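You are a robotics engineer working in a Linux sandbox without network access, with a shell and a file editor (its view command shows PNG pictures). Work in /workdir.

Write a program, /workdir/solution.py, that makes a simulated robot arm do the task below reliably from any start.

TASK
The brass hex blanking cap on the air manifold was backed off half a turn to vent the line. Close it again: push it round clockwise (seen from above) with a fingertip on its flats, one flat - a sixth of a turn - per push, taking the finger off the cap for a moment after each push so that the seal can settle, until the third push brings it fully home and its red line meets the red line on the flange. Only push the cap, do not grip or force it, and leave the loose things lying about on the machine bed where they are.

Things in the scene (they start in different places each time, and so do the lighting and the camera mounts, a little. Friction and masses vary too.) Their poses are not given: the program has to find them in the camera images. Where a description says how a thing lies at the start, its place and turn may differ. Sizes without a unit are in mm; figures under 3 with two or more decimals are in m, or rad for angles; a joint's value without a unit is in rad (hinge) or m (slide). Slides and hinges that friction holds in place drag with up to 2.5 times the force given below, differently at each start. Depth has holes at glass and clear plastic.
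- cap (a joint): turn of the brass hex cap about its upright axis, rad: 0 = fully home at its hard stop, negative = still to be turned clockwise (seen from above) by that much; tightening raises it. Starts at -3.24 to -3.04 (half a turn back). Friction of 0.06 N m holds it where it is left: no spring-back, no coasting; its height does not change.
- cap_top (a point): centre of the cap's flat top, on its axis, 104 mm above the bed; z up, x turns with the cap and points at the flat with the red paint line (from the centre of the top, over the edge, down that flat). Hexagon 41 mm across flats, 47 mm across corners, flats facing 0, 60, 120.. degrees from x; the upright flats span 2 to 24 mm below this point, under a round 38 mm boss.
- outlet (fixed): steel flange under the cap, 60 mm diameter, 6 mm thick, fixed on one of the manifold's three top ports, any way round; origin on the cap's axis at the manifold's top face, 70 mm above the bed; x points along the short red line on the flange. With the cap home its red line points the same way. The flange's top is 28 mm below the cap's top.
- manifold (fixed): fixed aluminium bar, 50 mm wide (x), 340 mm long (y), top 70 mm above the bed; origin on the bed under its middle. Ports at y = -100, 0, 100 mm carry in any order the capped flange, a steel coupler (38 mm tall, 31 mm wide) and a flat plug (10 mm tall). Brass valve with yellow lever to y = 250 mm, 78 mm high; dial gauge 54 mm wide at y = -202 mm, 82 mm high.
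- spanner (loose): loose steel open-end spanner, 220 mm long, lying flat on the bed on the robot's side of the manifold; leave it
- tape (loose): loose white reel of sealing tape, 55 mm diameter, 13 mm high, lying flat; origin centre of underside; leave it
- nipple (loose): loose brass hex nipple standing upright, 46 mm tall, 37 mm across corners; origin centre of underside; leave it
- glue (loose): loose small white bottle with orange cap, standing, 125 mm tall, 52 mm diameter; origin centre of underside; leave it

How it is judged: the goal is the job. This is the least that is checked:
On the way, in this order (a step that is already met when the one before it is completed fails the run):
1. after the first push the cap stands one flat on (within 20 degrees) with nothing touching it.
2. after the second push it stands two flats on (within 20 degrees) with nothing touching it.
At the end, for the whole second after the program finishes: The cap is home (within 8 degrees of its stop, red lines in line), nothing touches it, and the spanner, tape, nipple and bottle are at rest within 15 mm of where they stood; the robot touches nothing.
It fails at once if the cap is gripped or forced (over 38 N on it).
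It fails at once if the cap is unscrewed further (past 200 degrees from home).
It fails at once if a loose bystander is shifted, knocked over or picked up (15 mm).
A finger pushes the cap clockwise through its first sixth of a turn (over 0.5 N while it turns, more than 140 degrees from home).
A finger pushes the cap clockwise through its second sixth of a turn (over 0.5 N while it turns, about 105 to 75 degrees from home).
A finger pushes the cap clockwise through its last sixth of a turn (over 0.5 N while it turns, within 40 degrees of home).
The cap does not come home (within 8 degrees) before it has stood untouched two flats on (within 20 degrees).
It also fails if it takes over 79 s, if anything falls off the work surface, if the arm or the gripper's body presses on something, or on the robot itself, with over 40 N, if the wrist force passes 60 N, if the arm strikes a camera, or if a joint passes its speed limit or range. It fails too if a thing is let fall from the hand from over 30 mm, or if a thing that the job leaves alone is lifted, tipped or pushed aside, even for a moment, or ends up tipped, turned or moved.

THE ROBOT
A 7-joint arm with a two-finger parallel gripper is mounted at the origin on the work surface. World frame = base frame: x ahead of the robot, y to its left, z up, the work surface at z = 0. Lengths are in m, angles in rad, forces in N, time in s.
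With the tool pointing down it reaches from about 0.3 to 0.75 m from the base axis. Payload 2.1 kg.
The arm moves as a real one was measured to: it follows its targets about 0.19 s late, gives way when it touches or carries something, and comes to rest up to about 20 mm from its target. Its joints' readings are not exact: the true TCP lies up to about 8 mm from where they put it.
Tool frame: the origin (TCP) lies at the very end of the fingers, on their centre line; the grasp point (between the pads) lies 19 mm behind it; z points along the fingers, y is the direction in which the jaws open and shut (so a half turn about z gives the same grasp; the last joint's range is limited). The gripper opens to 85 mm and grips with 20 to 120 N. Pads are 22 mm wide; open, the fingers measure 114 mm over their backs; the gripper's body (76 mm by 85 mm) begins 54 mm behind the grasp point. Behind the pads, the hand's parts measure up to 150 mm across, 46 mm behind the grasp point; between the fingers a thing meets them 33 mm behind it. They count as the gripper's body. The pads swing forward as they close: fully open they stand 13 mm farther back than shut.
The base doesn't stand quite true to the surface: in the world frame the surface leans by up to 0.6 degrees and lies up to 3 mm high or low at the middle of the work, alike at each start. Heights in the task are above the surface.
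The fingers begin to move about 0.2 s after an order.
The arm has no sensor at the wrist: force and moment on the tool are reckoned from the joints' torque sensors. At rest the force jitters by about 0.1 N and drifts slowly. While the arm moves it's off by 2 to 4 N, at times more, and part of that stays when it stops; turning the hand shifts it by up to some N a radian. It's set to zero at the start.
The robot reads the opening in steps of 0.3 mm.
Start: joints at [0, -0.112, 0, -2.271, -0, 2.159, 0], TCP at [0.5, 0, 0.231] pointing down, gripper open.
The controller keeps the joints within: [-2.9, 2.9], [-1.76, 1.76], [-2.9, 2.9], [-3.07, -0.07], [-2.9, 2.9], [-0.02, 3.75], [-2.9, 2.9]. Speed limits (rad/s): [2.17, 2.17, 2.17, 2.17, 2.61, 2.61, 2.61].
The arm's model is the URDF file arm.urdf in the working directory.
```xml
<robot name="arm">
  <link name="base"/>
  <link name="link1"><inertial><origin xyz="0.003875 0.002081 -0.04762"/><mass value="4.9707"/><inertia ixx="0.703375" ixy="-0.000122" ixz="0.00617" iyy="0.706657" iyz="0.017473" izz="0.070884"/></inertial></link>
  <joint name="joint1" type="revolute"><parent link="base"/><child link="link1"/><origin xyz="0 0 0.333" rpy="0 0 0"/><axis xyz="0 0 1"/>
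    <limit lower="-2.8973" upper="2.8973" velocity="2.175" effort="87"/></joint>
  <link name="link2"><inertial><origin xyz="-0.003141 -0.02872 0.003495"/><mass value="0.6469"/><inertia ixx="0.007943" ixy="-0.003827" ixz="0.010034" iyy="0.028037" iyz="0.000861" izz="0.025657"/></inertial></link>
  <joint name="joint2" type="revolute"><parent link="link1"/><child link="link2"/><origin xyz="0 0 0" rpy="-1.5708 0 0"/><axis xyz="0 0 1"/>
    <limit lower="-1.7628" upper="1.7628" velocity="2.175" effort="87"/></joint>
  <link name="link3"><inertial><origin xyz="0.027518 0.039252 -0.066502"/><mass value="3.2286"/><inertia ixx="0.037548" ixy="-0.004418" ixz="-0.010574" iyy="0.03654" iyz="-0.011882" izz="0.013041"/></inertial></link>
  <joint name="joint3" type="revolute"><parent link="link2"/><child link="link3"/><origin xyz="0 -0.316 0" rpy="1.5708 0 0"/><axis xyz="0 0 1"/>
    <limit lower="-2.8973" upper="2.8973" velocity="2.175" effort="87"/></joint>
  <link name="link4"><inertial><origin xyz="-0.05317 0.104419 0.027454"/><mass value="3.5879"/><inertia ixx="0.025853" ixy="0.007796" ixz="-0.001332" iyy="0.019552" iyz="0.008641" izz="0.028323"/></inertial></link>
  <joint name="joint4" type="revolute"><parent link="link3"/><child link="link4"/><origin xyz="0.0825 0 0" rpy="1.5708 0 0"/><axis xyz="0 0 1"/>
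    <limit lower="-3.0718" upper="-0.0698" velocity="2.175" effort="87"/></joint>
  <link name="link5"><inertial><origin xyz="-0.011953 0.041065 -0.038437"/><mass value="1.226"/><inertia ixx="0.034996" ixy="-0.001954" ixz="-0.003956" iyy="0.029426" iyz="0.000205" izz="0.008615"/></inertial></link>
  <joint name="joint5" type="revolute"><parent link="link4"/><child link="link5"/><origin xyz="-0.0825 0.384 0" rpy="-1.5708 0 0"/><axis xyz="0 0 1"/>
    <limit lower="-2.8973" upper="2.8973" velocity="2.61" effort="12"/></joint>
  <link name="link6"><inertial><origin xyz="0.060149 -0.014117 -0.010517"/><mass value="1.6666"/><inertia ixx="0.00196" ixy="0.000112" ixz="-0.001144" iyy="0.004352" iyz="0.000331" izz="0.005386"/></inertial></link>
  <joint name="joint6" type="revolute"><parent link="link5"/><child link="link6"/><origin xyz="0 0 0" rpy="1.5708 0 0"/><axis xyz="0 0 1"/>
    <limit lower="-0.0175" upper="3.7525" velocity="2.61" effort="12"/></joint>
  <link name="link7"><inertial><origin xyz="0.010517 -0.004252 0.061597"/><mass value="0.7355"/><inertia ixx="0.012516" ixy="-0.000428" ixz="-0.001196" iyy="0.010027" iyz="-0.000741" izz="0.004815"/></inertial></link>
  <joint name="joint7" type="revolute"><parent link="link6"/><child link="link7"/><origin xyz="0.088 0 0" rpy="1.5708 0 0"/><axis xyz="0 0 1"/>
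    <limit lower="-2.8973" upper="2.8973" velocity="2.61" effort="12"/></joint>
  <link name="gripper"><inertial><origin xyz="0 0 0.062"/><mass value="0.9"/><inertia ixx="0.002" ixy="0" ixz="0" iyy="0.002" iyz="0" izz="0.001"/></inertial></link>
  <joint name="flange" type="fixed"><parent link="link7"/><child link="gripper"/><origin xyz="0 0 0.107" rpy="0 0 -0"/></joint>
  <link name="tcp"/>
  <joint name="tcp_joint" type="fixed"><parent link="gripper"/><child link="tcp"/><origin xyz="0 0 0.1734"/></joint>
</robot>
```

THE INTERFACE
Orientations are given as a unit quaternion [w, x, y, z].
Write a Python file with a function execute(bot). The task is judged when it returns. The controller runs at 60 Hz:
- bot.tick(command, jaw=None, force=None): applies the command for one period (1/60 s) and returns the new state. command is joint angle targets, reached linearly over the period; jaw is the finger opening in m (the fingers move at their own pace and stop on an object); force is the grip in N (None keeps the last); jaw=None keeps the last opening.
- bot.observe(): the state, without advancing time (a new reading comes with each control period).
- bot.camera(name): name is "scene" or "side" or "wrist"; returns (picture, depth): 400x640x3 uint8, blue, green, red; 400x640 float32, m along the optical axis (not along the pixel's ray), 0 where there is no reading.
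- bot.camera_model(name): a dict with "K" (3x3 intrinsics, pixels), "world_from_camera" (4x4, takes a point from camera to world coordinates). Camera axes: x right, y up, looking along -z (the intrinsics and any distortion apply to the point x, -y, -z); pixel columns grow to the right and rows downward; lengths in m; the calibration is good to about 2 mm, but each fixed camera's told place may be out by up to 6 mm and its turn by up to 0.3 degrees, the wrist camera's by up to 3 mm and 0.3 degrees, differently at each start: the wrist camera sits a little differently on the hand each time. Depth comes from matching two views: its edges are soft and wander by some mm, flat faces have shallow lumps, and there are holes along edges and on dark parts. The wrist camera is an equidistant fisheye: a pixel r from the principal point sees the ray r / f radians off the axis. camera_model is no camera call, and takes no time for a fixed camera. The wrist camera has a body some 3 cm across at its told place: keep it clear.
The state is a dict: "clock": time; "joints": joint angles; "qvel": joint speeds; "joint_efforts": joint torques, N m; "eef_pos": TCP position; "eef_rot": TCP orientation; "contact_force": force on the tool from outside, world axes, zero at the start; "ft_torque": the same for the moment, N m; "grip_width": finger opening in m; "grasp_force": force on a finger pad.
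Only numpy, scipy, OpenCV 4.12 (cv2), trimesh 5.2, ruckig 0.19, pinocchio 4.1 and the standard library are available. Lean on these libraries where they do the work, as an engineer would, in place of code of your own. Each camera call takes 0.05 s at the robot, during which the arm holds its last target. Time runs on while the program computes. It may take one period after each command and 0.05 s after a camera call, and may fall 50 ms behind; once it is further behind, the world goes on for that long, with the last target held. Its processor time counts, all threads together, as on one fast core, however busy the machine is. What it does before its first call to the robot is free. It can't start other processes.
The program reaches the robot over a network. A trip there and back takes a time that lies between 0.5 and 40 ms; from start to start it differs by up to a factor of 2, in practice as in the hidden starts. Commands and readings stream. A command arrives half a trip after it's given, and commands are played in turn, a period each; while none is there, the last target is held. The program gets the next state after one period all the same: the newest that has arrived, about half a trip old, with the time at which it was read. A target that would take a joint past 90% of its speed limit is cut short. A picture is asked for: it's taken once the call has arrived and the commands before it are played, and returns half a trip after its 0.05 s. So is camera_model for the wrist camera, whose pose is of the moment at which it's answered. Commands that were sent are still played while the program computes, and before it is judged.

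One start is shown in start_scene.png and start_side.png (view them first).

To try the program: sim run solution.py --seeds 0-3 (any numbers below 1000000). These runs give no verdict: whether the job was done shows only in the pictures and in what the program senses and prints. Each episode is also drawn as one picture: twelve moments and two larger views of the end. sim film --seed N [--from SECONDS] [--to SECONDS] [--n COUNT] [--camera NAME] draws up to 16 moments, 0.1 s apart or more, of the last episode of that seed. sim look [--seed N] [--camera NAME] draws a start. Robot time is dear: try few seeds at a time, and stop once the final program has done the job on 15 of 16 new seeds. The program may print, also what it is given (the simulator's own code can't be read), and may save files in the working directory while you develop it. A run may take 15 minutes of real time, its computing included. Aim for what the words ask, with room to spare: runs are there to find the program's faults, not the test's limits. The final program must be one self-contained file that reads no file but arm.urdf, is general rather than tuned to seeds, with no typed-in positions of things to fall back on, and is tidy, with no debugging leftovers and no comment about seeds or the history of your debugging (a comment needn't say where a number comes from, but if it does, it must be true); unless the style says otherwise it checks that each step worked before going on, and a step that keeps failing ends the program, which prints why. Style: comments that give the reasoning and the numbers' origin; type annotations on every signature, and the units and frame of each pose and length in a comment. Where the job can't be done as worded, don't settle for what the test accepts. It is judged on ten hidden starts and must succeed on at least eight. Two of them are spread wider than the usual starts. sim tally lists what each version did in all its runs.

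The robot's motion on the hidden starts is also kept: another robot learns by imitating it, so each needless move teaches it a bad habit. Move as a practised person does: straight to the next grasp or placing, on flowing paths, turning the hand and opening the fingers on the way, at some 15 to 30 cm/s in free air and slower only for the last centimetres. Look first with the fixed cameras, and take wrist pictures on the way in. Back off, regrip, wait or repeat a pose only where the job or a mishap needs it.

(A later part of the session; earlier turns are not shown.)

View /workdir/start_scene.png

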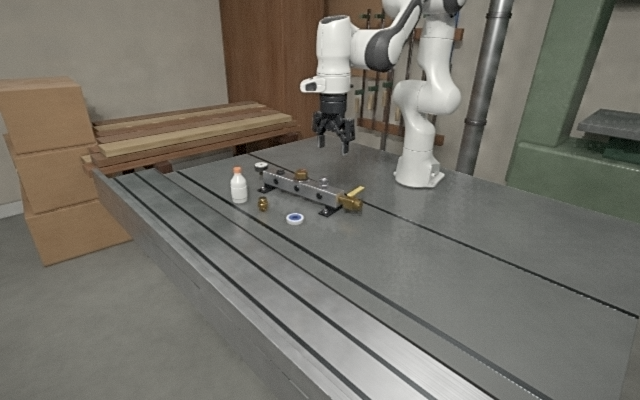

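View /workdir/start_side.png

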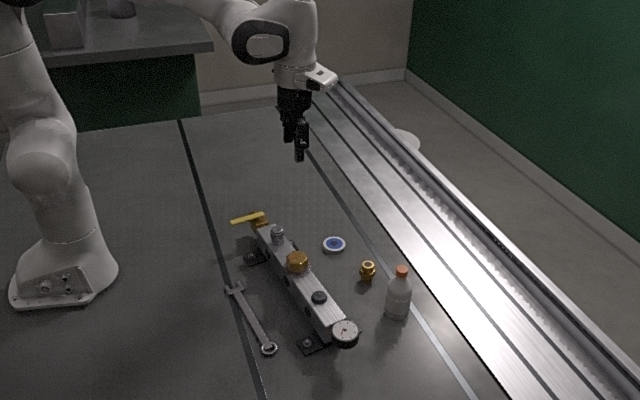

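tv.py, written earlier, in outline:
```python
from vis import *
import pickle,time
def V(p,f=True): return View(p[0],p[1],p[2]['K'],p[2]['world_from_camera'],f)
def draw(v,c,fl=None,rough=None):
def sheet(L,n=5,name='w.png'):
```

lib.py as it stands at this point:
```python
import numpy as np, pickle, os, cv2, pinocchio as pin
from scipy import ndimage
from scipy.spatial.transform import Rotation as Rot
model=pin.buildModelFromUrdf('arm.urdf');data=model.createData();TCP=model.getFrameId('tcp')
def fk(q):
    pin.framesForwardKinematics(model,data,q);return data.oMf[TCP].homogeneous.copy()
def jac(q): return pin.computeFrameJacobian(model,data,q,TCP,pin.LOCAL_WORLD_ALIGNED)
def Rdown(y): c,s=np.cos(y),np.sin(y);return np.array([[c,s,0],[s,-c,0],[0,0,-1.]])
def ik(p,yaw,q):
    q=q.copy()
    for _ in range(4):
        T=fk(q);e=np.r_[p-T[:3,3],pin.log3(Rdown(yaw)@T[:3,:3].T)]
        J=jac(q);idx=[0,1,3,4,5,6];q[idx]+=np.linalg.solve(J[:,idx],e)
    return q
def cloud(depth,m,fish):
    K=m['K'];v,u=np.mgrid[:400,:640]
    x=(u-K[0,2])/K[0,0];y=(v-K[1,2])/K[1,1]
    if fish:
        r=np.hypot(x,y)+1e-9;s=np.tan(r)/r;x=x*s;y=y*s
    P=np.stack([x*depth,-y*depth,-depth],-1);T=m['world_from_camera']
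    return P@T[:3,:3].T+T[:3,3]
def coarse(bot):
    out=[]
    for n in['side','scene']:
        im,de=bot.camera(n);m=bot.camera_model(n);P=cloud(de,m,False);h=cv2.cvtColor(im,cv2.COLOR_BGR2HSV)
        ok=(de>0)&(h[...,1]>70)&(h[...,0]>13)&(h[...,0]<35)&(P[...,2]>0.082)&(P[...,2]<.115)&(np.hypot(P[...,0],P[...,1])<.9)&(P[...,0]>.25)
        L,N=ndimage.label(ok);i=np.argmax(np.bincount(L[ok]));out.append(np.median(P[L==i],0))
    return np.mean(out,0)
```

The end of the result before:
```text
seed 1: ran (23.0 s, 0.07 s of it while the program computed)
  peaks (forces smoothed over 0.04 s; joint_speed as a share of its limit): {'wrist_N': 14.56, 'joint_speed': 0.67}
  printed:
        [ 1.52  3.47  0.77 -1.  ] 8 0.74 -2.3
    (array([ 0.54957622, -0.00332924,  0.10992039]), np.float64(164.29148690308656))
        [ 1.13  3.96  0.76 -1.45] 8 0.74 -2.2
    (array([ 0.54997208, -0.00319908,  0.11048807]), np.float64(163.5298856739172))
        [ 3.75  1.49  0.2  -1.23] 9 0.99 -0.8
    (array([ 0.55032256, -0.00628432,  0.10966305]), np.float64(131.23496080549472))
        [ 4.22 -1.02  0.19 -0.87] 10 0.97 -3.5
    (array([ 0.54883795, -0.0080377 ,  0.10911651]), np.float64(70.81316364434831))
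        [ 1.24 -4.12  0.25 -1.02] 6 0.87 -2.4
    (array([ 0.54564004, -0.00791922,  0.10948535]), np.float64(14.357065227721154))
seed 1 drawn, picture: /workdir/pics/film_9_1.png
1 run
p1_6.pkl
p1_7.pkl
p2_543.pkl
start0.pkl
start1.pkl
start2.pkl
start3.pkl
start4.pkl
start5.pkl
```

```bash
cd /workdir; cat > v3.py <<'E'
from tv import *
from lib import fk,jac,Rdown
np.set_printoptions(precision=1,suppress=True,linewidth=200)
log,pics=pickle.load(open('data/p2_543.pkl','rb'))
for i in range(130,len(log),9):
    cmd,x,s,F,ph=log[i];T=fk(s['joints']);B=np.array([heading(x[3]),heading(x[3]+np.pi/2),[0,0,1]])
    print(ph,round(s['clock'],2),np.degrees(x[3]).round(1),'err',B@(T[:3,3]-x[:3])*1000,np.degrees(B@pin.log3(T[:3,:3]@Rdown(x[3]).T)),'off',B@(fk(cmd)[:3,3]-T[:3,3])*1000,'Fff',B@F,'F',B@s['contact_force'],'pad',round(s['grasp_force'],1),round(s['grip_width']*1000,1),round(s['ft_torque'][2],2))
cv2.imwrite('w.png',np.vstack([np.hstack([p[0] for p in pics[i:i+2]]) for i in(1,3)]))
E
python v3.py
```

View /workdir/w.png

```text
1 2.29 68.8 err [ 3.  -9.5  0.1] [-0.8 -0.3  0.5] off [-4.7 11.7  9.8] Fff [0. 0. 0.] F [3.6 0.2 0.1] pad 0.0 69.9 0.12
2 2.51 68.8 err [ 1.8 -6.3 -0.2] [-0.6 -0.2  0.1] off [-4.2 10.9  9.9] Fff [0. 0. 0.] F [ 3.9  0.7 -0.1] pad 0.0 69.9 0.14
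2 2.66 69.7 err [ 0.1 -2.9  2. ] [-0.5 -0.2 -0.9] off [-1.1  6.1  3.3] Fff [0. 0. 0.] F [3.7 0.4 0. ] pad 0.0 69.9 0.12
2 2.81 72.1 err [-2.4  2.2  7. ] [-0.3 -0.1 -2.5] off [ 2.7 -0.4 -5. ] Fff [0. 0. 0.] F [4.2 0.5 0.3] pad 0.0 69.9 0.13
2 2.96 74.0 err [-4.1  7.2  7.3] [ 0.1  0.  -1.6] off [ 4.3 -4.5 -4.1] Fff [0. 0. 0.] F [3.7 1.1 0.8] pad 0.0 69.9 0.18
2 3.11 74.3 err [-4.3 10.   1.3] [ 0.8  0.2 -0.4] off [ 4.9 -7.9  3.4] Fff [0. 0. 0.] F [4.1 0.9 0.2] pad 0.0 69.9 0.17
2 3.26 74.3 err [-3.7  9.4 -0.8] [ 1.   0.3 -0.3] off [  5.5 -10.4   5.5] Fff [0. 0. 0.] F [4.3 0.5 0.4] pad 0.0 69.9 0.14
3 3.41 74.3 err [-2.6  7.   0.3] [ 0.8  0.2 -0.2] off [  5.5 -10.4   4.3] Fff [0. 0. 0.] F [4.1 1.1 0.5] pad 0.0 69.9 0.2
3 3.56 74.3 err [-1.8  4.7  4.5] [ 0.5  0.1 -0.2] off [  5.3 -10.2  -6.9] Fff [0. 0. 0.] F [4.6 0.9 0.3] pad 0.0 69.9 0.2
3 3.71 74.3 err [-0.8  2.4 10.6] [ 0.1  0.  -0.1] off [  4.7  -9.3 -22.2] Fff [0. 0. 0.] F [4.9 0.7 0.3] pad 0.0 69.9 0.17
3 3.86 74.3 err [ 0.2 -0.1  9.4] [-0.1 -0.1 -0.1] off [  3.8  -6.9 -24.9] Fff [0. 0. 0.] F [5.2 0.8 0.2] pad 0.0 69.9 0.2
3 4.01 74.3 err [ 0.5 -0.9 -1.8] [ 0. -0. -0.] off [ 3.3 -5.7 -9. ] Fff [0. 0. 0.] F [ 4.7  0.8 -0.2] pad 0.0 69.9 0.17
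3 4.16 74.3 err [  0.3   0.3 -13.8] [ 0.4  0.1 -0. ] off [ 3.5 -6.5 11.6] Fff [0. 0. 0.] F [ 4.8  0.4 -1.5] pad 0.0 69.9 0.16
3 4.31 74.3 err [  1.2  -3.  -11.5] [ 0. -0.  0.] off [ 2.4 -2.9 13.5] Fff [0. 0. 0.] F [ 4.5  0.6 -1. ] pad 0.0 69.9 0.18
3 4.46 74.3 err [ 1.7 -4.8 -9.6] [-0.2 -0.1  0. ] off [ 1.4  0.2 14.7] Fff [0. 0. 0.] F [ 4.   1.3 -1.3] pad 0.0 69.9 0.22
3 4.61 74.3 err [ 2.  -5.9 -7. ] [-0.5 -0.2  0. ] off [ 0.5  2.9 14.7] Fff [0. 0. 0.] F [ 4.1  1.4 -1.7] pad 0.0 69.9 0.2
3 4.76 74.3 err [ 2.2 -6.2 -5.8] [-0.6 -0.2  0. ] off [-0.3  5.1 15.2] Fff [0. 0. 0.] F [ 3.7  2.4 -2.9] pad 0.7 69.9 0.2
3 4.91 74.3 err [ 2.2 -6.2 -5.1] [-0.6 -0.2  0. ] off [-1.   7.  16.2] Fff [0. 0. 0.] F [ 3.9  2.  -2.4] pad 0.4 69.9 0.18
3 5.06 74.3 err [ 2.2 -6.1 -2.7] [-0.6 -0.2  0. ] off [-1.7  8.8 14.9] Fff [0. 0. 0.] F [ 4.   1.2 -1.4] pad 0.1 69.9 0.17
4 5.27 74.3 err [ 2.1 -5.7  1.6] [-0.6 -0.2  0. ] off [-2.1  9.8 11. ] Fff [-0. -0.  0.] F [ 4.8  0.9 -0.5] pad 0.0 69.9 0.18
4 5.42 74.3 err [ 1.9 -4.7  2.6] [-0.5 -0.2  0. ] off [-1.9  8.2 10.1] Fff [-0.  -0.1  0. ] F [ 4.6  0.5 -0.3] pad 0.0 69.9 0.15
4 5.57 74.2 err [ 1.8 -4.   2.6] [-0.5 -0.2  0.1] off [-2.   5.7 10.7] Fff [-0.  -0.6  0. ] F [ 4.6  0.6 -0. ] pad 0.0 69.9 0.16
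4 5.72 74.1 err [ 1.8 -3.   2.5] [-0.5 -0.2  0.2] off [-2.2  1.6 11.9] Fff [-0.  -1.5  0. ] F [ 4.5  0.7 -0.3] pad 0.0 69.9 0.16
4 5.87 74.0 err [ 1.8 -1.8  2.8] [-0.6 -0.2  0.3] off [-2.5 -3.5 13.2] Fff [-0.  -2.9  0. ] F [ 4.5  0.5 -0.3] pad 0.0 69.9 0.16
4 6.02 73.9 err [ 1.2 -1.9  4. ] [-0.7 -0.2  0.3] off [-2.3 -7.6 13.7] Fff [-0.  -4.3  0. ] F [ 5.9  4.4 -2.7] pad 2.1 69.9 0.11
4 6.17 73.7 err [ 1.2 -0.4  3.9] [-0.7 -0.2  0.5] off [ -2.7 -12.9  15.4] Fff [-0.  -5.8  0. ] F [ 5.   4.6 -2.2] pad 1.5 69.9 0.17
4 6.32 73.6 err [1.2 0.7 3.9] [-0.7 -0.2  0.6] off [ -3.  -16.8  16.7] Fff [-0.  -6.9  0. ] F [ 5.2  6.  -3.7] pad 2.2 69.9 0.17
4 6.47 73.6 err [1.1 1.4 3.9] [-0.7 -0.2  0.7] off [ -3.2 -19.1  17.5] Fff [-0.  -7.7  0. ] F [ 5.8  6.9 -4.4] pad 2.6 69.9 0.15
4 6.62 73.5 err [1.1 1.7 3.9] [-0.7 -0.2  0.7] off [ -3.3 -19.8  17.8] Fff [-0. -8.  0.] F [ 5.7  7.3 -4.6] pad 2.8 69.9 0.13
4 6.77 73.5 err [1.1 1.7 3.9] [-0.7 -0.2  0.7] off [ -3.3 -19.8  17.9] Fff [-0. -8.  0.] F [ 5.8  7.3 -4.6] pad 2.8 69.9 0.13
4 6.92 73.5 err [1.1 1.7 3.9] [-0.7 -0.2  0.7] off [ -3.3 -19.8  17.9] Fff [-0. -8.  0.] F [ 5.8  7.5 -4.8] pad 2.8 69.9 0.14
4 7.07 73.5 err [1.1 1.7 3.9] [-0.7 -0.2  0.7] off [ -3.3 -19.8  17.9] Fff [-0. -8.  0.] F [ 5.9  7.4 -4.8] pad 2.8 69.9 0.14
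4 7.22 73.5 err [1.1 1.7 3.9] [-0.7 -0.2  0.7] off [ -3.3 -19.8  17.9] Fff [-0. -8.  0.] F [ 6.1  7.4 -4.6] pad 2.8 69.9 0.13
5 7.37 73.2 err [1.2 1.7 3.9] [-0.7 -0.2  1.1] off [ -3.7 -19.8  17.8] Fff [-0. -8.  0.] F [ 5.8  7.5 -4.6] pad 2.8 69.9 0.13
5 7.52 70.5 err [1.4 1.7 3.9] [-0.7 -0.2  3. ] off [ -5.2 -20.2  17.7] Fff [-0. -8.  0.] F [ 5.5  8.4 -4.7] pad 3.1 69.9 0.18
5 7.67 64.6 err [0.1 2.1 3.6] [-0.5 -0.1  4.7] off [ -5.8 -21.3  17.6] Fff [-0. -8.  0.] F [ 2.9 10.1  1.1] pad 4.6 69.9 0.25
5 7.82 55.6 err [-3.1  2.6  3.4] [-0.   0.1  5.6] off [ -4.6 -23.   17.1] Fff [ 0. -8.  0.] F [ 0.6 11.4  2.6] pad 5.5 69.9 0.29
5 7.97 44.8 err [-6.4  2.5  3.1] [0.5 0.6 5.6] off [ -2.6 -24.5  16.2] Fff [-0. -8.  0.] F [-1.5 11.6  2.6] pad 6.5 69.9 0.18
5 8.12 33.7 err [-7.7  1.9  3.1] [0.6 1.  5. ] off [ -1.6 -25.6  14.9] Fff [-0. -8.  0.] F [-2.6 13.5  3.8] pad 6.6 69.9 0.29
5 8.27 24.2 err [-8.2  1.4  3.2] [0.5 1.2 3.9] off [ -0.5 -26.5  13.5] Fff [ 0. -8.  0.] F [-3.2 13.9  2.5] pad 6.3 69.9 0.31
5 8.42 17.5 err [-8.7  1.1  3.3] [0.4 1.4 2.6] off [  1.2 -26.9  12.3] Fff [-0. -8.  0.] F [-3.3 13.3  2.6] pad 6.2 69.9 0.26
5 8.57 14.2 err [-9.2  1.   3.3] [0.4 1.4 1.5] off [  2.7 -27.2  11.8] Fff [-0. -8.  0.] F [-3.7 13.   2.5] pad 6.1 69.9 0.22
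5 8.72 13.5 err [-9.5  1.   3.3] [0.4 1.4 1.1] off [  3.5 -27.2  11.7] Fff [-0. -8.  0.] F [-3.6 13.2  2.4] pad 6.1 69.9 0.23
5 8.87 13.5 err [-9.5  1.   3.3] [0.4 1.4 1.1] off [  3.5 -27.2  11.8] Fff [-0. -8.  0.] F [-3.6 13.3  2.7] pad 6.1 69.9 0.24
5 9.02 13.5 err [-9.5  1.   3.3] [0.4 1.4 1.1] off [  3.5 -27.2  11.7] Fff [-0. -8.  0.] F [-3.4 13.2  2.4] pad 6.1 69.9 0.24
5 9.17 13.5 err [-9.5  1.   3.3] [0.4 1.4 1.1] off [  3.5 -27.2  11.8] Fff [-0. -8.  0.] F [-3.7 13.1  2.5] pad 6.1 69.9 0.24
6 9.32 13.5 err [-9.5  0.8  3.3] [0.4 1.4 1.1] off [  3.6 -25.7  11.7] Fff [-0.  -7.8  0. ] F [-3.6 13.3  2.4] pad 6.1 69.9 0.24
6 9.47 13.5 err [-9.5 -1.3  3.2] [0.4 1.4 1.1] off [  4.5 -13.1  11. ] Fff [-0.  -5.6  0. ] F [-3.1 12.4  2.6] pad 5.7 69.9 0.24
6 9.62 13.5 err [-9.5 -4.3  3.2] [0.4 1.4 1.2] off [5.4 2.5 9.9] Fff [-0. -2.  0.] F [-2.5  5.3  1.7] pad 2.0 69.9 0.24
6 9.77 13.5 err [-7.9 -5.4  3.6] [0.4 1.2 1.3] off [4.2 7.8 9. ] Fff [-0.  -0.1  0. ] F [0.4 0.7 1.3] pad 0.0 69.9 0.1
7 9.92 13.5 err [-6.3 -2.   3.8] [0.3 1.  1.6] off [3.8 4.6 8.1] Fff [0. 0. 0.] F [-0.5  1.   0.6] pad 0.0 69.9 0.07
7 10.07 13.5 err [-4.8  0.   4. ] [0.3 0.9 1.6] off [4.  2.8 6.8] Fff [0. 0. 0.] F [-0.3  0.8  0.2] pad 0.0 69.9 0.03
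7 10.22 13.5 err [-3.1  0.2  4.5] [0.2 0.5 1.2] off [3.5 2.6 5.1] Fff [0. 0. 0.] F [0.2 0.3 0. ] pad 0.0 69.9 0.02
7 10.37 13.5 err [-1.6  0.1  4.9] [0.2 0.3 0.7] off [2.8 2.7 3.2] Fff [0. 0. 0.] F [-0.2  0.4  0.2] pad 0.0 69.9 0.03
8 10.58 13.6 err [-0.4  0.4  5.3] [0.1 0.  0.3] off [1.8 2.3 2.2] Fff [ 0. -0.  0.] F [0.2 0.6 0.5] pad 0.0 69.9 0.06
8 10.73 14.3 err [-0.3  0.7  5.4] [ 0.1 -0.  -0.5] off [2.3 0.9 2.3] Fff [ 0.1 -0.2  0. ] F [0.2 0.6 0.4] pad 0.0 69.9 0.06
8 10.88 16.6 err [-0.4  1.7  5.5] [ 0.1 -0.1 -2.4] off [ 3.4 -2.6  2.6] Fff [ 0.4 -0.8  0. ] F [0.9 0.4 0.5] pad 0.0 69.9 0.04
8 11.03 20.3 err [-0.3  2.7  5.9] [ 0.  -0.2 -3.2] off [ 4.3 -7.7  3.1] Fff [ 0.7 -1.8  0. ] F [1.2 1.  0.1] pad 0.0 69.9 0.1
8 11.18 25.1 err [-0.2  3.1  6.4] [-0.1 -0.4 -3.5] off [  4.4 -13.2   3.7] Fff [ 0.9 -3.2  0. ] F [1.6 1.2 0. ] pad 0.0 69.9 0.12
8 11.33 30.2 err [-1.3  0.5  7.1] [-0.3 -0.7 -3.4] off [  4.8 -15.8   4.2] Fff [ 0.9 -4.7  0. ] F [ 1.7  1.  -0.1] pad 0.0 69.9 0.1
8 11.48 35.0 err [0.6 0.5 7.5] [-0.5 -0.9 -3.1] off [  1.2 -20.2   4.9] Fff [ 0.7 -6.2  0. ] F [ 5.4  6.5 -0.2] pad 3.7 69.9 -0.03
8 11.63 38.5 err [2.8 1.4 7.6] [-0.6 -1.  -2.6] off [ -2.7 -24.    5.6] Fff [ 0.3 -7.2  0. ] F [ 6.5  7.8 -0.4] pad 3.9 69.9 -0.05
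8 11.78 40.6 err [4.3 1.8 7.8] [-0.6 -1.  -2.2] off [ -5.5 -25.7   6. ] Fff [ 0.1 -7.8  0. ] F [ 6.7  8.8 -1.3] pad 4.5 69.9 -0.08
8 11.93 41.2 err [4.9 2.  7.8] [-0.7 -1.  -2. ] off [ -6.4 -26.    6.2] Fff [ 0. -8.  0.] F [ 6.6  8.9 -1. ] pad 4.7 69.9 -0.15
8 12.08 41.2 err [4.9 2.  7.8] [-0.7 -1.  -2. ] off [ -6.4 -26.    6.2] Fff [-0. -8.  0.] F [ 6.5  8.8 -1.1] pad 4.8 69.9 -0.17
8 12.23 41.2 err [4.9 2.  7.8] [-0.7 -1.  -2. ] off [ -6.4 -26.    6.2] Fff [-0. -8.  0.] F [ 6.4  9.1 -1.1] pad 4.8 69.9 -0.17
8 12.38 41.2 err [4.9 2.  7.8] [-0.7 -1.  -2. ] off [ -6.4 -26.    6.2] Fff [-0. -8.  0.] F [ 6.5  8.9 -1.1] pad 4.8 69.9 -0.16
9 12.53 41.2 err [4.9 2.  7.8] [-0.7 -1.  -2. ] off [ -3.2 -25.5   7. ] Fff [ 1. -8.  0.] F [ 6.5  9.  -1.2] pad 4.8 69.9 -0.17
9 12.68 40.3 err [5.2 2.1 7.8] [-0.6 -1.  -1.1] off [ -4.  -25.8   6.9] Fff [ 1. -8.  0.] F [ 5.1  8.8 -0.9] pad 4.6 69.9 -0.1
9 12.83 36.7 err [5.6 2.3 7.8] [-0.6 -1.   1.6] off [ -5.5 -26.5   6.5] Fff [ 1. -8.  0.] F [-0.2 12.1  2.9] pad 6.2 69.9 0.11
9 12.98 29.6 err [5.9 2.4 7.6] [-0.4 -1.   3.3] off [ -6.7 -27.2   5.8] Fff [ 1. -8.  0.] F [-1.2 11.8  4.8] pad 6.1 69.9 0.14
9 13.13 19.8 err [6.  2.  7.5] [-0.2 -0.9  3.8] off [ -7.1 -27.6   4.6] Fff [ 1. -8.  0.] F [-3.5 12.2  7.4] pad 6.0 69.9 0.18
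9 13.28 8.7 err [5.5 1.5 7.3] [ 0.  -0.8  3.5] off [ -6.2 -27.6   3.1] Fff [ 1. -8.  0.] F [-3.2 12.4  6.9] pad 5.4 69.9 0.3
9 13.43 -2.0 err [4.9 0.8 7.2] [ 0.2 -0.7  2.6] off [ -4.7 -27.    1.5] Fff [ 1. -8.  0.] F [-3.8 10.9  7.3] pad 4.9 69.9 0.25
9 13.58 -10.7 err [4.3 0.1 7.2] [ 0.2 -0.5  1.4] off [ -2.9 -26.    0.1] Fff [ 1. -8.  0.] F [-4.1  9.7  6.4] pad 4.5 69.9 0.23
9 13.73 -16.2 err [ 3.8 -0.4  7.1] [ 0.3 -0.4  0.1] off [ -1.2 -25.2  -0.8] Fff [ 1. -8.  0.] F [-4.   9.9  5.6] pad 4.2 69.9 0.22
9 13.88 -18.5 err [ 3.5 -0.7  7.1] [ 0.3 -0.3 -0.8] off [  0.  -24.7  -1.2] Fff [ 1. -8.  0.] F [-3.5 10.1  4.9] pad 4.2 69.9 0.23
9 14.03 -18.8 err [ 3.5 -0.8  7.1] [ 0.3 -0.3 -1. ] off [  0.3 -24.6  -1.2] Fff [ 1. -8.  0.] F [-3.6 10.5  4.6] pad 4.3 69.9 0.22
9 14.18 -18.8 err [ 3.5 -0.8  7.1] [ 0.3 -0.3 -1. ] off [  0.3 -24.6  -1.2] Fff [ 1. -8.  0.] F [-3.3 10.2  4.9] pad 4.2 69.9 0.23
9 14.33 -18.8 err [ 3.5 -0.8  7.1] [ 0.3 -0.3 -1. ] off [  0.3 -24.6  -1.2] Fff [ 1. -8.  0.] F [-3.4 10.   4.6] pad 4.2 69.9 0.23
9 14.48 -18.8 err [ 3.5 -0.8  7.1] [ 0.3 -0.3 -1. ] off [  0.3 -24.6  -1.2] Fff [ 1. -8.  0.] F [-3.8 10.3  4.6] pad 4.2 69.9 0.23
10 14.63 -18.8 err [ 3.5 -1.4  7.1] [ 0.3 -0.3 -1. ] off [  0.1 -20.2  -1.1] Fff [ 0.9 -7.4  0. ] F [-3.3  9.9  4.5] pad 4.2 69.9 0.24
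10 14.78 -18.8 err [ 3.4 -4.2  7.1] [ 0.3 -0.3 -0.9] off [-1.2 -4.8 -0.5] Fff [ 0.6 -4.4  0. ] F [-2.5  7.6  4.3] pad 3.0 69.9 0.2
10 14.93 -18.8 err [ 3.3 -7.   7.1] [ 0.3 -0.3 -0.9] off [-2.9  8.8  0.2] Fff [ 0.1 -1.1  0. ] F [-0.2  1.5 -0.7] pad 0.0 69.9 0.12
10 15.08 -18.8 err [ 1.6 -4.7  5.9] [ 0.2 -0.2 -0.5] off [-1.9  7.8  1.6] Fff [ 0. -0.  0.] F [ 0.1 -0.1 -0.8] pad 0.0 69.9 0.02
11 15.23 -18.8 err [-0.4  0.4  5.1] [ 0.2 -0.1  0. ] off [-0.1  3.2  1. ] Fff [0. 0. 0.] F [-0.4  0.1 -0.7] pad 0.0 69.9 -0.02
11 15.38 -18.8 err [-1.   1.5  4.5] [ 0.2 -0.1  0.2] off [0.8 1.7 0.1] Fff [0. 0. 0.] F [ 0.1 -0.3 -0.8] pad 0.0 69.9 -0.02
11 15.53 -18.8 err [-1.5  1.4  3.3] [0.1 0.1 0.2] off [1.6 1.4 0.1] Fff [0. 0. 0.] F [-0.1  0.  -0.9] pad 0.0 69.9 -0.01
11 15.68 -18.8 err [-1.7  1.3  1.9] [0.1 0.1 0.1] off [2.3 1.1 0.7] Fff [0. 0. 0.] F [-0.4  0.1 -0.8] pad 0.0 69.9 -0.02
12 15.9 -18.8 err [-1.6  1.4  0.4] [0.1 0.1 0.1] off [2.3 0.6 2.1] Fff [-0. -0.  0.] F [-0.7 -0.1 -0.9] pad 0.0 69.9 -0.03
12 16.05 -18.8 err [-1.6  1.8  0.2] [0.1 0.1 0.1] off [ 2.3 -1.6  2.1] Fff [-0.  -0.4  0. ] F [-0.9 -0.1 -0.7] pad 0.0 69.9 -0.03
12 16.2 -18.8 err [-1.5  2.8  0.3] [0.1 0.1 0.1] off [ 2.3 -5.9  1.8] Fff [-0.  -1.2  0. ] F [-1.2 -0.2 -0.8] pad 0.0 69.9 -0.03
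12 16.35 -18.9 err [-0.9  2.5  0.3] [ 0.1  0.1 -0. ] off [  1.9 -10.2   1.3] Fff [-0.  -2.4  0. ] F [-1.1  0.2 -0.9] pad 0.0 69.9 -0.02
12 16.5 -19.0 err [-0.1 -1.  -0.3] [ 0.   0.2 -0.4] off [  1.3 -12.    1.5] Fff [-0.  -3.8  0. ] F [-1.1  0.4 -0.9] pad 0.0 69.9 -0.01
12 16.65 -19.0 err [ 0.3 -1.7 -0.7] [-0.   0.2 -0.6] off [  1.1 -16.5   1.4] Fff [-0.  -5.3  0. ] F [-3.   5.6  2.2] pad 2.5 69.9 0.01
12 16.8 -19.1 err [ 0.5 -0.2 -0.6] [-0.   0.3 -0.5] off [  1.1 -22.    0.9] Fff [-0.  -6.6  0. ] F [-3.8  7.2  2.7] pad 3.4 69.9 0.02
12 16.95 -19.2 err [ 0.6  0.8 -0.6] [-0.   0.3 -0.5] off [  1.2 -25.6   0.7] Fff [-0.  -7.5  0. ] F [-4.6  9.1  3.5] pad 4.5 69.9 0.03
12 17.1 -19.2 err [ 0.7  1.3 -0.6] [-0.   0.3 -0.5] off [  1.2 -27.1   0.5] Fff [-0.  -7.9  0. ] F [-4.9 10.6  3.9] pad 5.0 69.9 0.03
12 17.25 -19.2 err [ 0.7  1.4 -0.6] [-0.   0.3 -0.5] off [  1.3 -27.2   0.5] Fff [-0. -8.  0.] F [-4.8 10.9  3.9] pad 5.2 69.9 0.03
12 17.4 -19.2 err [ 0.7  1.4 -0.6] [-0.   0.3 -0.5] off [  1.3 -27.2   0.5] Fff [-0. -8.  0.] F [-5.  10.8  4.2] pad 5.2 69.9 0.04
12 17.55 -19.2 err [ 0.7  1.4 -0.6] [-0.   0.3 -0.5] off [  1.3 -27.2   0.5] Fff [-0. -8.  0.] F [-5.  10.8  4. ] pad 5.2 69.9 0.04
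12 17.7 -19.2 err [ 0.7  1.4 -0.6] [-0.   0.3 -0.5] off [  1.3 -27.2   0.5] Fff [-0. -8.  0.] F [-4.9 10.9  4. ] pad 5.2 69.9 0.03
13 17.85 -19.3 err [ 0.7  1.4 -0.5] [-0.   0.3 -0.4] off [  6.8 -27.9   2.7] Fff [ 2. -8.  0.] F [-4.9 10.9  4. ] pad 5.2 69.9 0.03
13 18.0 -21.0 err [ 1.2  1.5 -0.5] [-0.   0.2  1. ] off [  5.7 -27.9   2.3] Fff [ 2. -8.  0.] F [-7.7 11.   4.3] pad 5.3 69.9 0.11
13 18.15 -25.8 err [ 1.4  1.4 -0.5] [-0.   0.3  2.5] off [  4.9 -27.5   1.5] Fff [ 2. -8.  0.] F [-7.8  9.8  4.9] pad 5.1 69.9 0.11
13 18.3 -33.8 err [ 1.5  1.  -0.5] [-0.1  0.3  3.5] off [  4.4 -26.5   0.2] Fff [ 2. -8.  0.] F [-7.7  8.9  5.4] pad 4.9 69.9 0.1
13 18.45 -44.2 err [ 1.3  0.5 -0.4] [-0.3  0.4  3.7] off [  4.3 -25.   -1.5] Fff [ 2. -8.  0.] F [-8.7  6.6  4.8] pad 4.5 69.9 -0.02
13 18.6 -55.4 err [ 1.8 -0.2 -0.8] [-0.3  0.4  3.2] off [  3.5 -23.2  -2.6] Fff [ 2. -8.  0.] F [-7.2  5.7  4.1] pad 3.7 69.9 0.02
13 18.75 -65.6 err [ 3.  -0.8 -1.7] [-0.4  0.3  2.2] off [  2.2 -21.6  -2.8] Fff [ 2. -8.  0.] F [-5.   5.   4.1] pad 3.1 69.9 0.04
13 18.9 -73.3 err [ 3.5 -1.3 -2.5] [-0.4  0.3  0.9] off [  1.8 -20.5  -2.8] Fff [ 2. -8.  0.] F [-3.9  3.8  4.5] pad 2.8 69.9 -0.03
13 19.05 -77.7 err [ 3.  -1.5 -2.8] [-0.5  0.2 -0.3] off [  2.7 -20.   -2.8] Fff [ 2. -8.  0.] F [-3.3  3.6  4. ] pad 2.7 69.9 -0.05
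13 19.2 -79.1 err [ 2.3 -1.3 -2.8] [-0.5  0.2 -0.9] off [  3.9 -20.   -2.9] Fff [ 2. -8.  0.] F [-2.7  3.2  4.6] pad 2.7 69.9 -0.07
13 19.35 -79.2 err [ 2.2 -1.3 -2.8] [-0.5  0.2 -0.9] off [  4.  -20.   -2.9] Fff [ 2. -8.  0.] F [-2.7  3.3  4.3] pad 2.8 69.9 -0.05
13 19.5 -79.2 err [ 2.2 -1.3 -2.8] [-0.5  0.2 -0.9] off [  4.  -20.   -2.9] Fff [ 2. -8.  0.] F [-2.7  3.2  4.5] pad 2.8 69.9 -0.06
13 19.65 -79.2 err [ 2.2 -1.3 -2.8] [-0.5  0.2 -0.9] off [  4.  -20.   -2.9] Fff [ 2. -8.  0.] F [-2.5  3.5  4.3] pad 2.8 69.9 -0.06
14 19.8 -79.2 err [ 2.2 -1.3 -2.8] [-0.5  0.2 -0.9] off [  4.  -19.8  -2.9] Fff [ 2. -8.  0.] F [-2.4  3.3  4.5] pad 2.8 69.9 -0.05
14 19.95 -79.2 err [ 2.2 -2.7 -2.8] [-0.5  0.2 -0.9] off [  2.9 -12.1  -1.5] Fff [ 1.7 -6.6  0. ] F [-2.4  3.   4.3] pad 2.6 69.9 -0.07
14 20.1 -79.2 err [ 2.1 -5.9 -2.7] [-0.4  0.2 -0.9] off [-0.5  2.2  1.9] Fff [ 0.8 -3.2  0. ] F [-0.5  0.5  3.1] pad 1.4 69.9 -0.12
14 20.25 -79.2 err [ 2.  -8.3 -2.5] [-0.4  0.2 -0.8] off [-3.3 10.4  4.6] Fff [ 0.1 -0.4  0. ] F [ 1.3 -2.2  0.1] pad 0.1 69.9 -0.19
15 20.4 -79.2 err [ 0.5 -7.3 -1.8] [-0.3  0.1 -0.6] off [-2.3  9.5  4.5] Fff [0. 0. 0.] F [ 0.6 -2.8 -0.3] pad 0.0 69.9 -0.2
15 20.55 -79.2 err [-1.2 -5.6 -1. ] [-0.1  0.1 -0.4] off [-0.6  9.8  4.1] Fff [0. 0. 0.] F [ 0.7 -2.6 -0.3] pad 0.0 69.9 -0.17
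15 20.7 -79.2 err [-1.4 -4.2 -0.1] [ 0.   0.1 -0.3] off [0.1 9.9 3.4] Fff [0. 0. 0.] F [ 0.9 -2.8  0.3] pad 0.0 69.9 -0.2
15 20.85 -79.2 err [-1.  -2.6  0.5] [ 0.2  0.  -0.3] off [0.1 9.3 2.7] Fff [0. 0. 0.] F [ 0.9 -3.3  0.1] pad 0.0 69.9 -0.23
16 21.07 -79.2 err [-0.5 -0.7  0.2] [ 0.2 -0.  -0.2] off [-0.2  8.   3.4] Fff [0. 0. 0.] F [ 0.7 -3.2  0.4] pad 0.0 69.9 -0.23
16 21.22 -79.2 err [-0.2  0.3 -8.1] [ 0.3 -0.1 -0.2] off [-0.2  6.6 28.3] Fff [0. 0. 0.] F [ 0.9 -3.5 -0.1] pad 0.0 69.9 -0.22
16 21.37 -79.2 err [  1.1   5.9 -21.7] [ 0.7 -0.2 -0.2] off [-1.5 -1.  54.5] Fff [0. 0. 0.] F [-0.1 -2.9 -1.7] pad 0.0 69.9 -0.26
16 21.52 -79.2 err [  1.9   9.5 -12.5] [ 0.5 -0.2 -0.2] off [-2.7 -7.1 38.9] Fff [0. 0. 0.] F [-1.4 -2.4 -0.3] pad 0.0 69.9 -0.25
```

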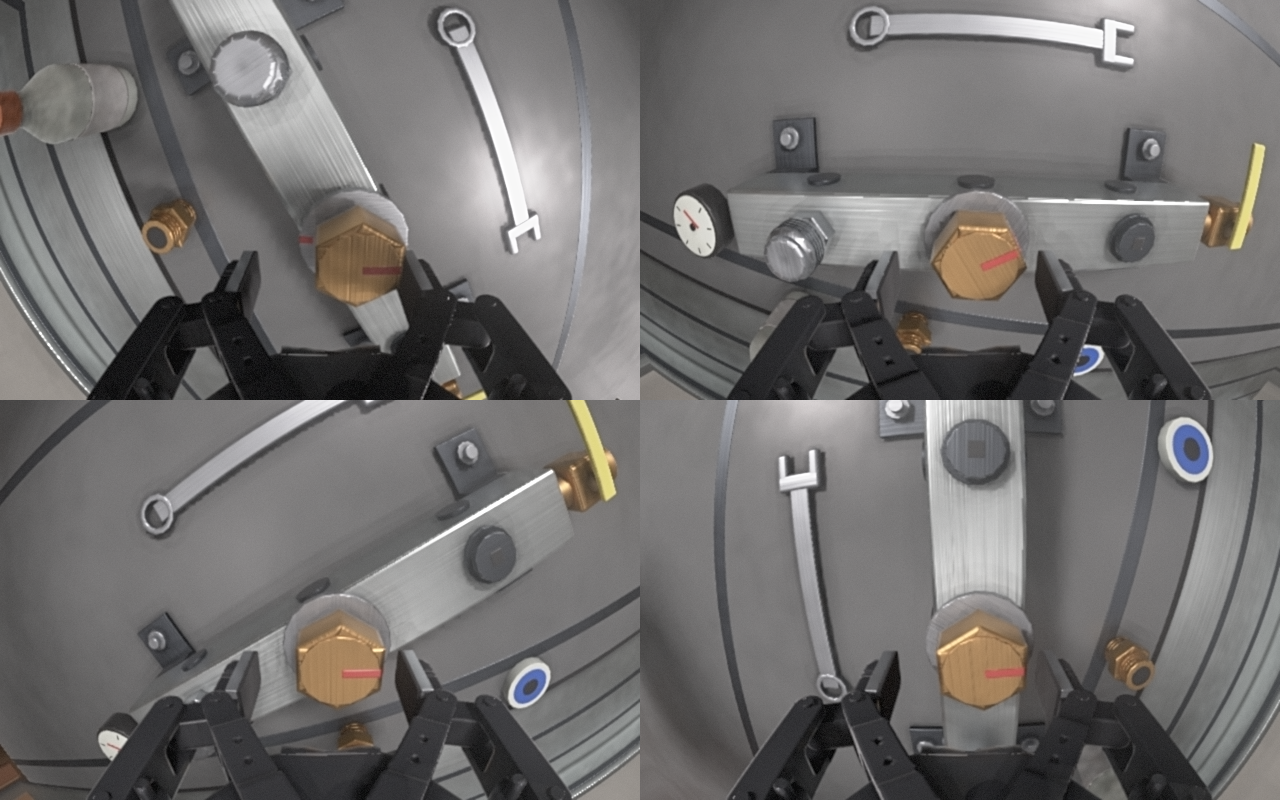

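```bash
cd /workdir; cat > fit2.py <<'E'
from lib import *
from scipy.signal import savgol_filter
np.set_printoptions(precision=2,suppress=True,linewidth=200)
logs=[pickle.load(open(f'data/{f}.pkl','rb'))[0] for f in('p1_6','p2_543')]
for d in range(1,6):
    rows=[];y=[];jj=[]
    for log in logs:
        Q=np.array([l[2]['joints'] for l in log]);V=np.array([l[2]['qvel'] for l in log]);C=np.array([l[0] for l in log]);E=np.array([l[2]['joint_efforts'] for l in log]);F=np.array([l[2]['contact_force']*(l[2]['grasp_force']>.5) for l in log])
        A=savgol_filter(V,9,2,deriv=1,delta=1/60,axis=0)
        g0=E[0]-pin.computeGeneralizedGravity(model,data,Q[0])
        for i in range(10,len(Q)):
            J=jac(Q[i]);e=C[i-d]-Q[i];tau=E[i]-pin.computeGeneralizedGravity(model,data,Q[i])-g0
            for j in range(7):
                if abs(V[i,j])<.008: continue
                o=np.eye(7)[j]
                rows.append(np.r_[(J[:3].T@J[:3]@e)[j],(J[3:].T@J[3:]@e)[j],-(J[:3].T@J[:3]@V[i])[j],-(J[3:].T@J[3:]@V[i])[j],o*e[j],-o*V[i,j],-o*np.sign(V[i,j]),o,-o*A[i,j]]);y.append(tau[j]);jj.append(j)
    R=np.array(rows);y=np.array(y)
    x=np.linalg.lstsq(R,y,rcond=None)[0]
    print(d,np.std(R@x-y).round(4),np.std(y).round(3),x[:4],np.bincount(jj));print(x[4:].reshape(5,7))
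E
python fit2.py
```

```text
1 0.5183 1.724 [224.88   4.17   6.44   0.13] [384 774 101 666  41 509 903]
[[  5.93  52.53 172.54  12.79  28.22  20.73  -9.2 ]
 [ 12.3   13.22  19.53   3.4    3.77   3.36  -0.97]
 [ -1.07  -0.09  -0.38  -0.12  -0.29   0.03  -0.56]
 [ -1.28   1.    -0.49  -0.84   0.28  -0.16   0.1 ]
 [  0.03   0.82  -0.74  -0.04  -0.2    0.12  -0.1 ]]
2 0.509 1.724 [238.7    1.97   7.94  -0.27] [384 774 101 666  41 509 903]
[[  5.77  57.35 167.05  10.14  25.61  21.88 -10.71]
 [ 12.2   13.37  18.78   2.79   4.67   3.39  -1.07]
 [ -1.07  -0.03  -0.46  -0.17  -0.32   0.02  -0.63]
 [ -1.29   1.11  -0.56  -0.88   0.27  -0.15   0.11]
 [ -0.11   0.71  -0.68  -0.19  -0.15   0.1   -0.11]]
3 0.5037 1.724 [253.18  -0.88   9.37  -0.71] [384 774 101 666  41 509 903]
[[  4.61  60.38 159.52   7.37  22.75  23.38 -12.96]
 [ 11.98  13.04  18.45   2.16   5.77   3.42  -1.21]
 [ -1.09   0.    -0.54  -0.21  -0.36   0.01  -0.72]
 [ -1.3    1.18  -0.64  -0.91   0.25  -0.13   0.13]
 [ -0.27   0.52  -0.62  -0.34  -0.11   0.09  -0.12]]
4 0.5026 1.724 [266.54  -3.94  10.17  -1.09] [384 774 101 666  41 509 903]
[[  3.54  61.78 150.96   4.82  19.99  25.01 -15.32]
 [ 11.72  12.37  18.98   1.6    6.92   3.41  -1.27]
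 [ -1.1    0.01  -0.63  -0.26  -0.41   0.01  -0.81]
 [ -1.31   1.23  -0.73  -0.94   0.25  -0.1    0.15]
 [ -0.46   0.28  -0.55  -0.49  -0.09   0.07  -0.1 ]]
5 0.5056 1.724 [276.89  -6.68   9.85  -1.35] [384 774 101 666  41 509 903]
[[  3.37  61.9  142.99   2.82  17.71  26.53 -17.22]
 [ 11.52  11.49  20.68   1.15   7.91   3.3   -1.2 ]
 [ -1.11   0.01  -0.71  -0.3   -0.46   0.01  -0.89]
 [ -1.32   1.26  -0.81  -0.96   0.25  -0.08   0.17]
 [ -0.64   0.    -0.47  -0.63  -0.08   0.05  -0.07]]
```

```bash
cd /workdir; cat > fit3.py <<'E'
from lib import *
from scipy.optimize import least_squares
np.set_printoptions(precision=3,suppress=True,linewidth=200)
# one-step-ahead output-error fit with Coulomb friction, over windows
def prep(f):
    log=pickle.load(open(f'data/{f}.pkl','rb'))[0]
    t=np.array([l[2]['clock'] for l in log]);Q=np.array([l[2]['joints'] for l in log]);C=np.array([l[0] for l in log]);V=np.array([l[2]['qvel'] for l in log])
    pad=np.array([l[2]['grasp_force'] for l in log]);CF=np.array([l[2]['contact_force'] for l in log]);F=np.zeros_like(CF);b=CF[0]
    for i in range(len(t)):
        if pad[i]<.05:b=CF[max(i-2,0)]
        else:F[i]=CF[i]-b
    J=np.array([jac(q) for q in Q]);M=np.array([(lambda M:np.triu(M)+np.triu(M,1).T)(pin.crba(model,data,q)) for q in Q])
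    return t,Q,C,V,F,J,M
from scipy.signal import savgol_filter
def reg(fs,d):
    rows=[];y=[]
    for k,f in enumerate(fs):
        t,Q,C,V,F,J,M=prep(f);A=savgol_filter(V,7,2,deriv=1,delta=1/60,axis=0)
        for i in range(10,len(Q)-5):
            if t[i+4]-t[i-7]>12/60: continue
            e=C[i-d]-Q[i];Jv=J[i,:3];Jw=J[i,3:]
            for j in range(7):
                if abs(V[i,j])<.01: continue
                o=np.eye(7)[j];kk=np.eye(len(fs))[k]
                rows.append(np.r_[(Jv.T@Jv@e)[j],(Jw.T@Jw@e)[j],-(Jv.T@Jv@V[i])[j],-(Jw.T@Jw@V[i])[j],(Jv.T@F[i])[j],-(M[i]@A[i])[j],-o*V[i,j],-o*A[i,j],np.kron(kk,np.r_[-o*np.sign(V[i,j]),o])]);y.append(-[40,30,50,25,35,25,10.][j]*e[j])
    R=np.array(rows);y=np.array(y);x=np.linalg.lstsq(R,y,rcond=None)[0]
    print(d,np.std(R@x-y).round(4),'Kx Kr Dx Dr F M',x[:6]);print(x[6:].reshape(-1,7))
for d in (1,2,3,4):reg(['p1_6','p1_7','p2_543'],d)
E
python fit3.py
```

```text
1 0.1494 Kx Kr Dx Dr F M [18.617  0.404 -7.046  0.103  0.2   -0.026]
[[ 8.237  7.063  7.777  5.712 -3.133  3.578  1.593]
 [ 0.698  0.881  0.314  0.528 -0.1    0.408  0.096]
 [ 0.277  0.508 -0.     0.627 -0.     0.615  0.259]
 [ 0.006  0.542 -0.     0.178  0.     0.2   -0.054]
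 [ 0.263  0.463  0.     0.666  0.     0.596  0.198]
 [-0.016  0.504  0.     0.157  0.     0.175 -0.048]
 [ 0.208  0.48   0.228  0.386  0.167  0.279  0.233]
 [ 0.031  0.49   0.039  0.016  0.378 -0.114 -0.001]]
2 0.145 Kx Kr Dx Dr F M [23.722  0.222 -6.15   0.064  0.213  0.003]
[[ 7.568  6.716  7.645  5.442 -2.992  3.369  1.458]
 [ 0.58   0.765  0.283  0.451 -0.1    0.354  0.068]
 [ 0.284  0.504  0.     0.625 -0.     0.61   0.241]
 [ 0.003  0.562 -0.     0.157  0.     0.205 -0.049]
 [ 0.264  0.461  0.     0.659 -0.     0.593  0.181]
 [-0.015  0.531 -0.     0.139 -0.     0.181 -0.042]
 [ 0.214  0.478  0.226  0.384  0.163  0.281  0.215]
 [ 0.023  0.52   0.023 -0.006  0.376 -0.104  0.001]]
3 0.1426 Kx Kr Dx Dr F M [27.539 -0.093 -5.521  0.011  0.221  0.021]
[[ 6.877  6.344  7.693  5.154 -2.825  3.123  1.316]
 [ 0.473  0.659  0.271  0.374 -0.1    0.302  0.042]
 [ 0.29   0.498 -0.     0.621  0.     0.604  0.225]
 [ 0.001  0.576  0.     0.142 -0.     0.21  -0.045]
 [ 0.264  0.458 -0.     0.651 -0.     0.587  0.167]
 [-0.014  0.549 -0.     0.127 -0.     0.187 -0.038]
 [ 0.218  0.474  0.217  0.38   0.157  0.283  0.198]
 [ 0.014  0.541  0.008 -0.022  0.376 -0.092  0.004]]
4 0.1417 Kx Kr Dx Dr F M [29.746 -0.428 -5.219 -0.034  0.224  0.03 ]
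[[ 6.186  5.954  8.004  4.849 -2.664  2.839  1.167]
 [ 0.381  0.562  0.275  0.299 -0.099  0.253  0.02 ]
 [ 0.292  0.492  0.     0.615 -0.     0.597  0.213]
 [ 0.     0.583  0.     0.133 -0.     0.217 -0.042]
 [ 0.261  0.455 -0.     0.641 -0.     0.582  0.157]
 [-0.013  0.56   0.     0.12  -0.     0.195 -0.035]
 [ 0.22   0.466  0.202  0.374  0.151  0.286  0.183]
 [ 0.006  0.551 -0.007 -0.032  0.376 -0.08   0.007]]
```

```bash
cd /workdir; cat > fit4.py <<'E'
exec(open('fit3.py').read().split('from scipy.signal')[0])
D_=[prep(f) for f in('p1_6','p1_7','p2_543')]
# params: Kx,Kr,Dx,Dr,delay,Kq7,Dq7,Ia7, per-run f7,b7
def sim(P,k):
    t,Q,C,V,F,J,M=D_[k];B=len(P);dt=1/60
    tt=np.arange(t[0],t[-1],dt);idx=np.clip(np.searchsorted(t,tt+1e-4)-1,0,None)
    Cg=C[idx];ar=np.arange(7)
    Kq,Dq,Ia=P[:,5:12],P[:,12:19],P[:,19:26];f=P[:,26+14*k:33+14*k];b=P[:,33+14*k:40+14*k]
    q=np.tile(Q[0],(B,1));v=np.zeros((B,7));out=[];fr=np.zeros((B,7));dl=P[:,4]*60
    for n,i in enumerate(idx):
        out.append(q.copy())
        Jv=J[i,:3];A1=Jv.T@Jv;A2=J[i,3:].T@J[i,3:]
        K=P[:,0,None,None]*A1+P[:,1,None,None]*A2;K[:,ar,ar]+=Kq
        D=P[:,2,None,None]*A1+P[:,3,None,None]*A2;D[:,ar,ar]+=Dq
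        Mm=np.tile(M[i],(B,1,1));Mm[:,ar,ar]+=Ia
        s=np.clip(n+1-dl,0,len(Cg)-1.001);s0=s.astype(int);c=Cg[s0]+(s-s0)[:,None]*(Cg[s0+1]-Cg[s0])
        H=Mm/dt+D+K*dt/2;r=np.einsum('bij,bj->bi',Mm,v)/dt+np.einsum('bij,bj->bi',K,c-q)+b+Jv.T@F[i]
        for it in range(6):
            for j in range(7):
                z=r[:,j]-(H[:,j]*v).sum(1)+H[:,j,j]*v[:,j];v[:,j]=np.sign(z)*np.maximum(abs(z)-f[:,j],0)/H[:,j,j]
        q=q+v*dt
    out=np.array(out);m=np.clip(np.round((t-t[0])/dt).astype(int),0,len(tt)-1)
    return ((out[m]-Q[:,None]).transpose(1,0,2)[:,::3]*[2,1,1,1,1,.6,.3]).reshape(B,-1)*1000
x0=np.r_[300,10,20,1.5,.04,40,30,50,25,35,25,10,5,6,5,5,3,3,1,.3,.3,.3,.3,.1,.1,.1,np.tile(np.r_[.6,.7,.6,.8,.5,.5,.35,0,1.,0,-.3,0,0,0],3)]
sc=np.maximum(abs(x0),.3);sc[4]=.04
def R(P): return np.hstack([sim(P,k) for k in range(3)]+[(P-x0)/sc*3])
def jacf(x):
    h=sc*.01;r=R(np.vstack([x,x+np.diag(h)]));return ((r[1:]-r[0])/h[:,None]).T
r=least_squares(lambda x:R(x[None])[0],x0,jacf,x_scale=sc,max_nfev=20,loss='soft_l1',f_scale=2)
print(np.std(r.fun),r.x[:5]);print(r.x[5:].reshape(-1,7));np.save('par.npy',r.x)
E
time OMP_NUM_THREADS=1 python fit4.py
```

```text
1.7336153494593924 [246.417  10.069  22.107   1.508   0.069]
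[[74.368 46.784 97.161 20.802 26.995 25.187 10.439]
 [ 8.253  9.029  4.939  4.237  3.251  2.797  1.047]
 [ 0.122  0.138  0.24   0.206  0.149 -0.071  0.055]
 [ 0.779  1.056  0.634  0.733  0.5    0.75   0.389]
 [ 0.012  1.88  -0.003 -0.865 -0.    -0.182 -0.088]
 [ 0.747  1.077  0.656  0.749  0.417  0.726  0.358]
 [-0.142  1.817 -0.239 -0.73   0.032 -0.128 -0.064]
 [ 0.796  1.154  0.803  0.805  0.375  0.684  0.391]
 [ 0.072  2.011  0.056 -0.831  0.191 -0.22  -0.084]]
/workdir/fit4.py:20: RuntimeWarning: overflow encountered in multiply
  z=r[:,j]-(H[:,j]*v).sum(1)+H[:,j,j]*v[:,j];v[:,j]=np.sign(z)*np.maximum(abs(z)-f[:,j],0)/H[:,j,j]
numpy/_core/_methods.py:51: RuntimeWarning: overflow encountered in reduce
  return umr_sum(a, axis, dtype, out, keepdims, initial, where)
numpy/_core/_methods.py:51: RuntimeWarning: invalid value encountered in reduce
  return umr_sum(a, axis, dtype, out, keepdims, initial, where)

real	1m22.237s
user	1m20.973s
sys	0m1.224s
```

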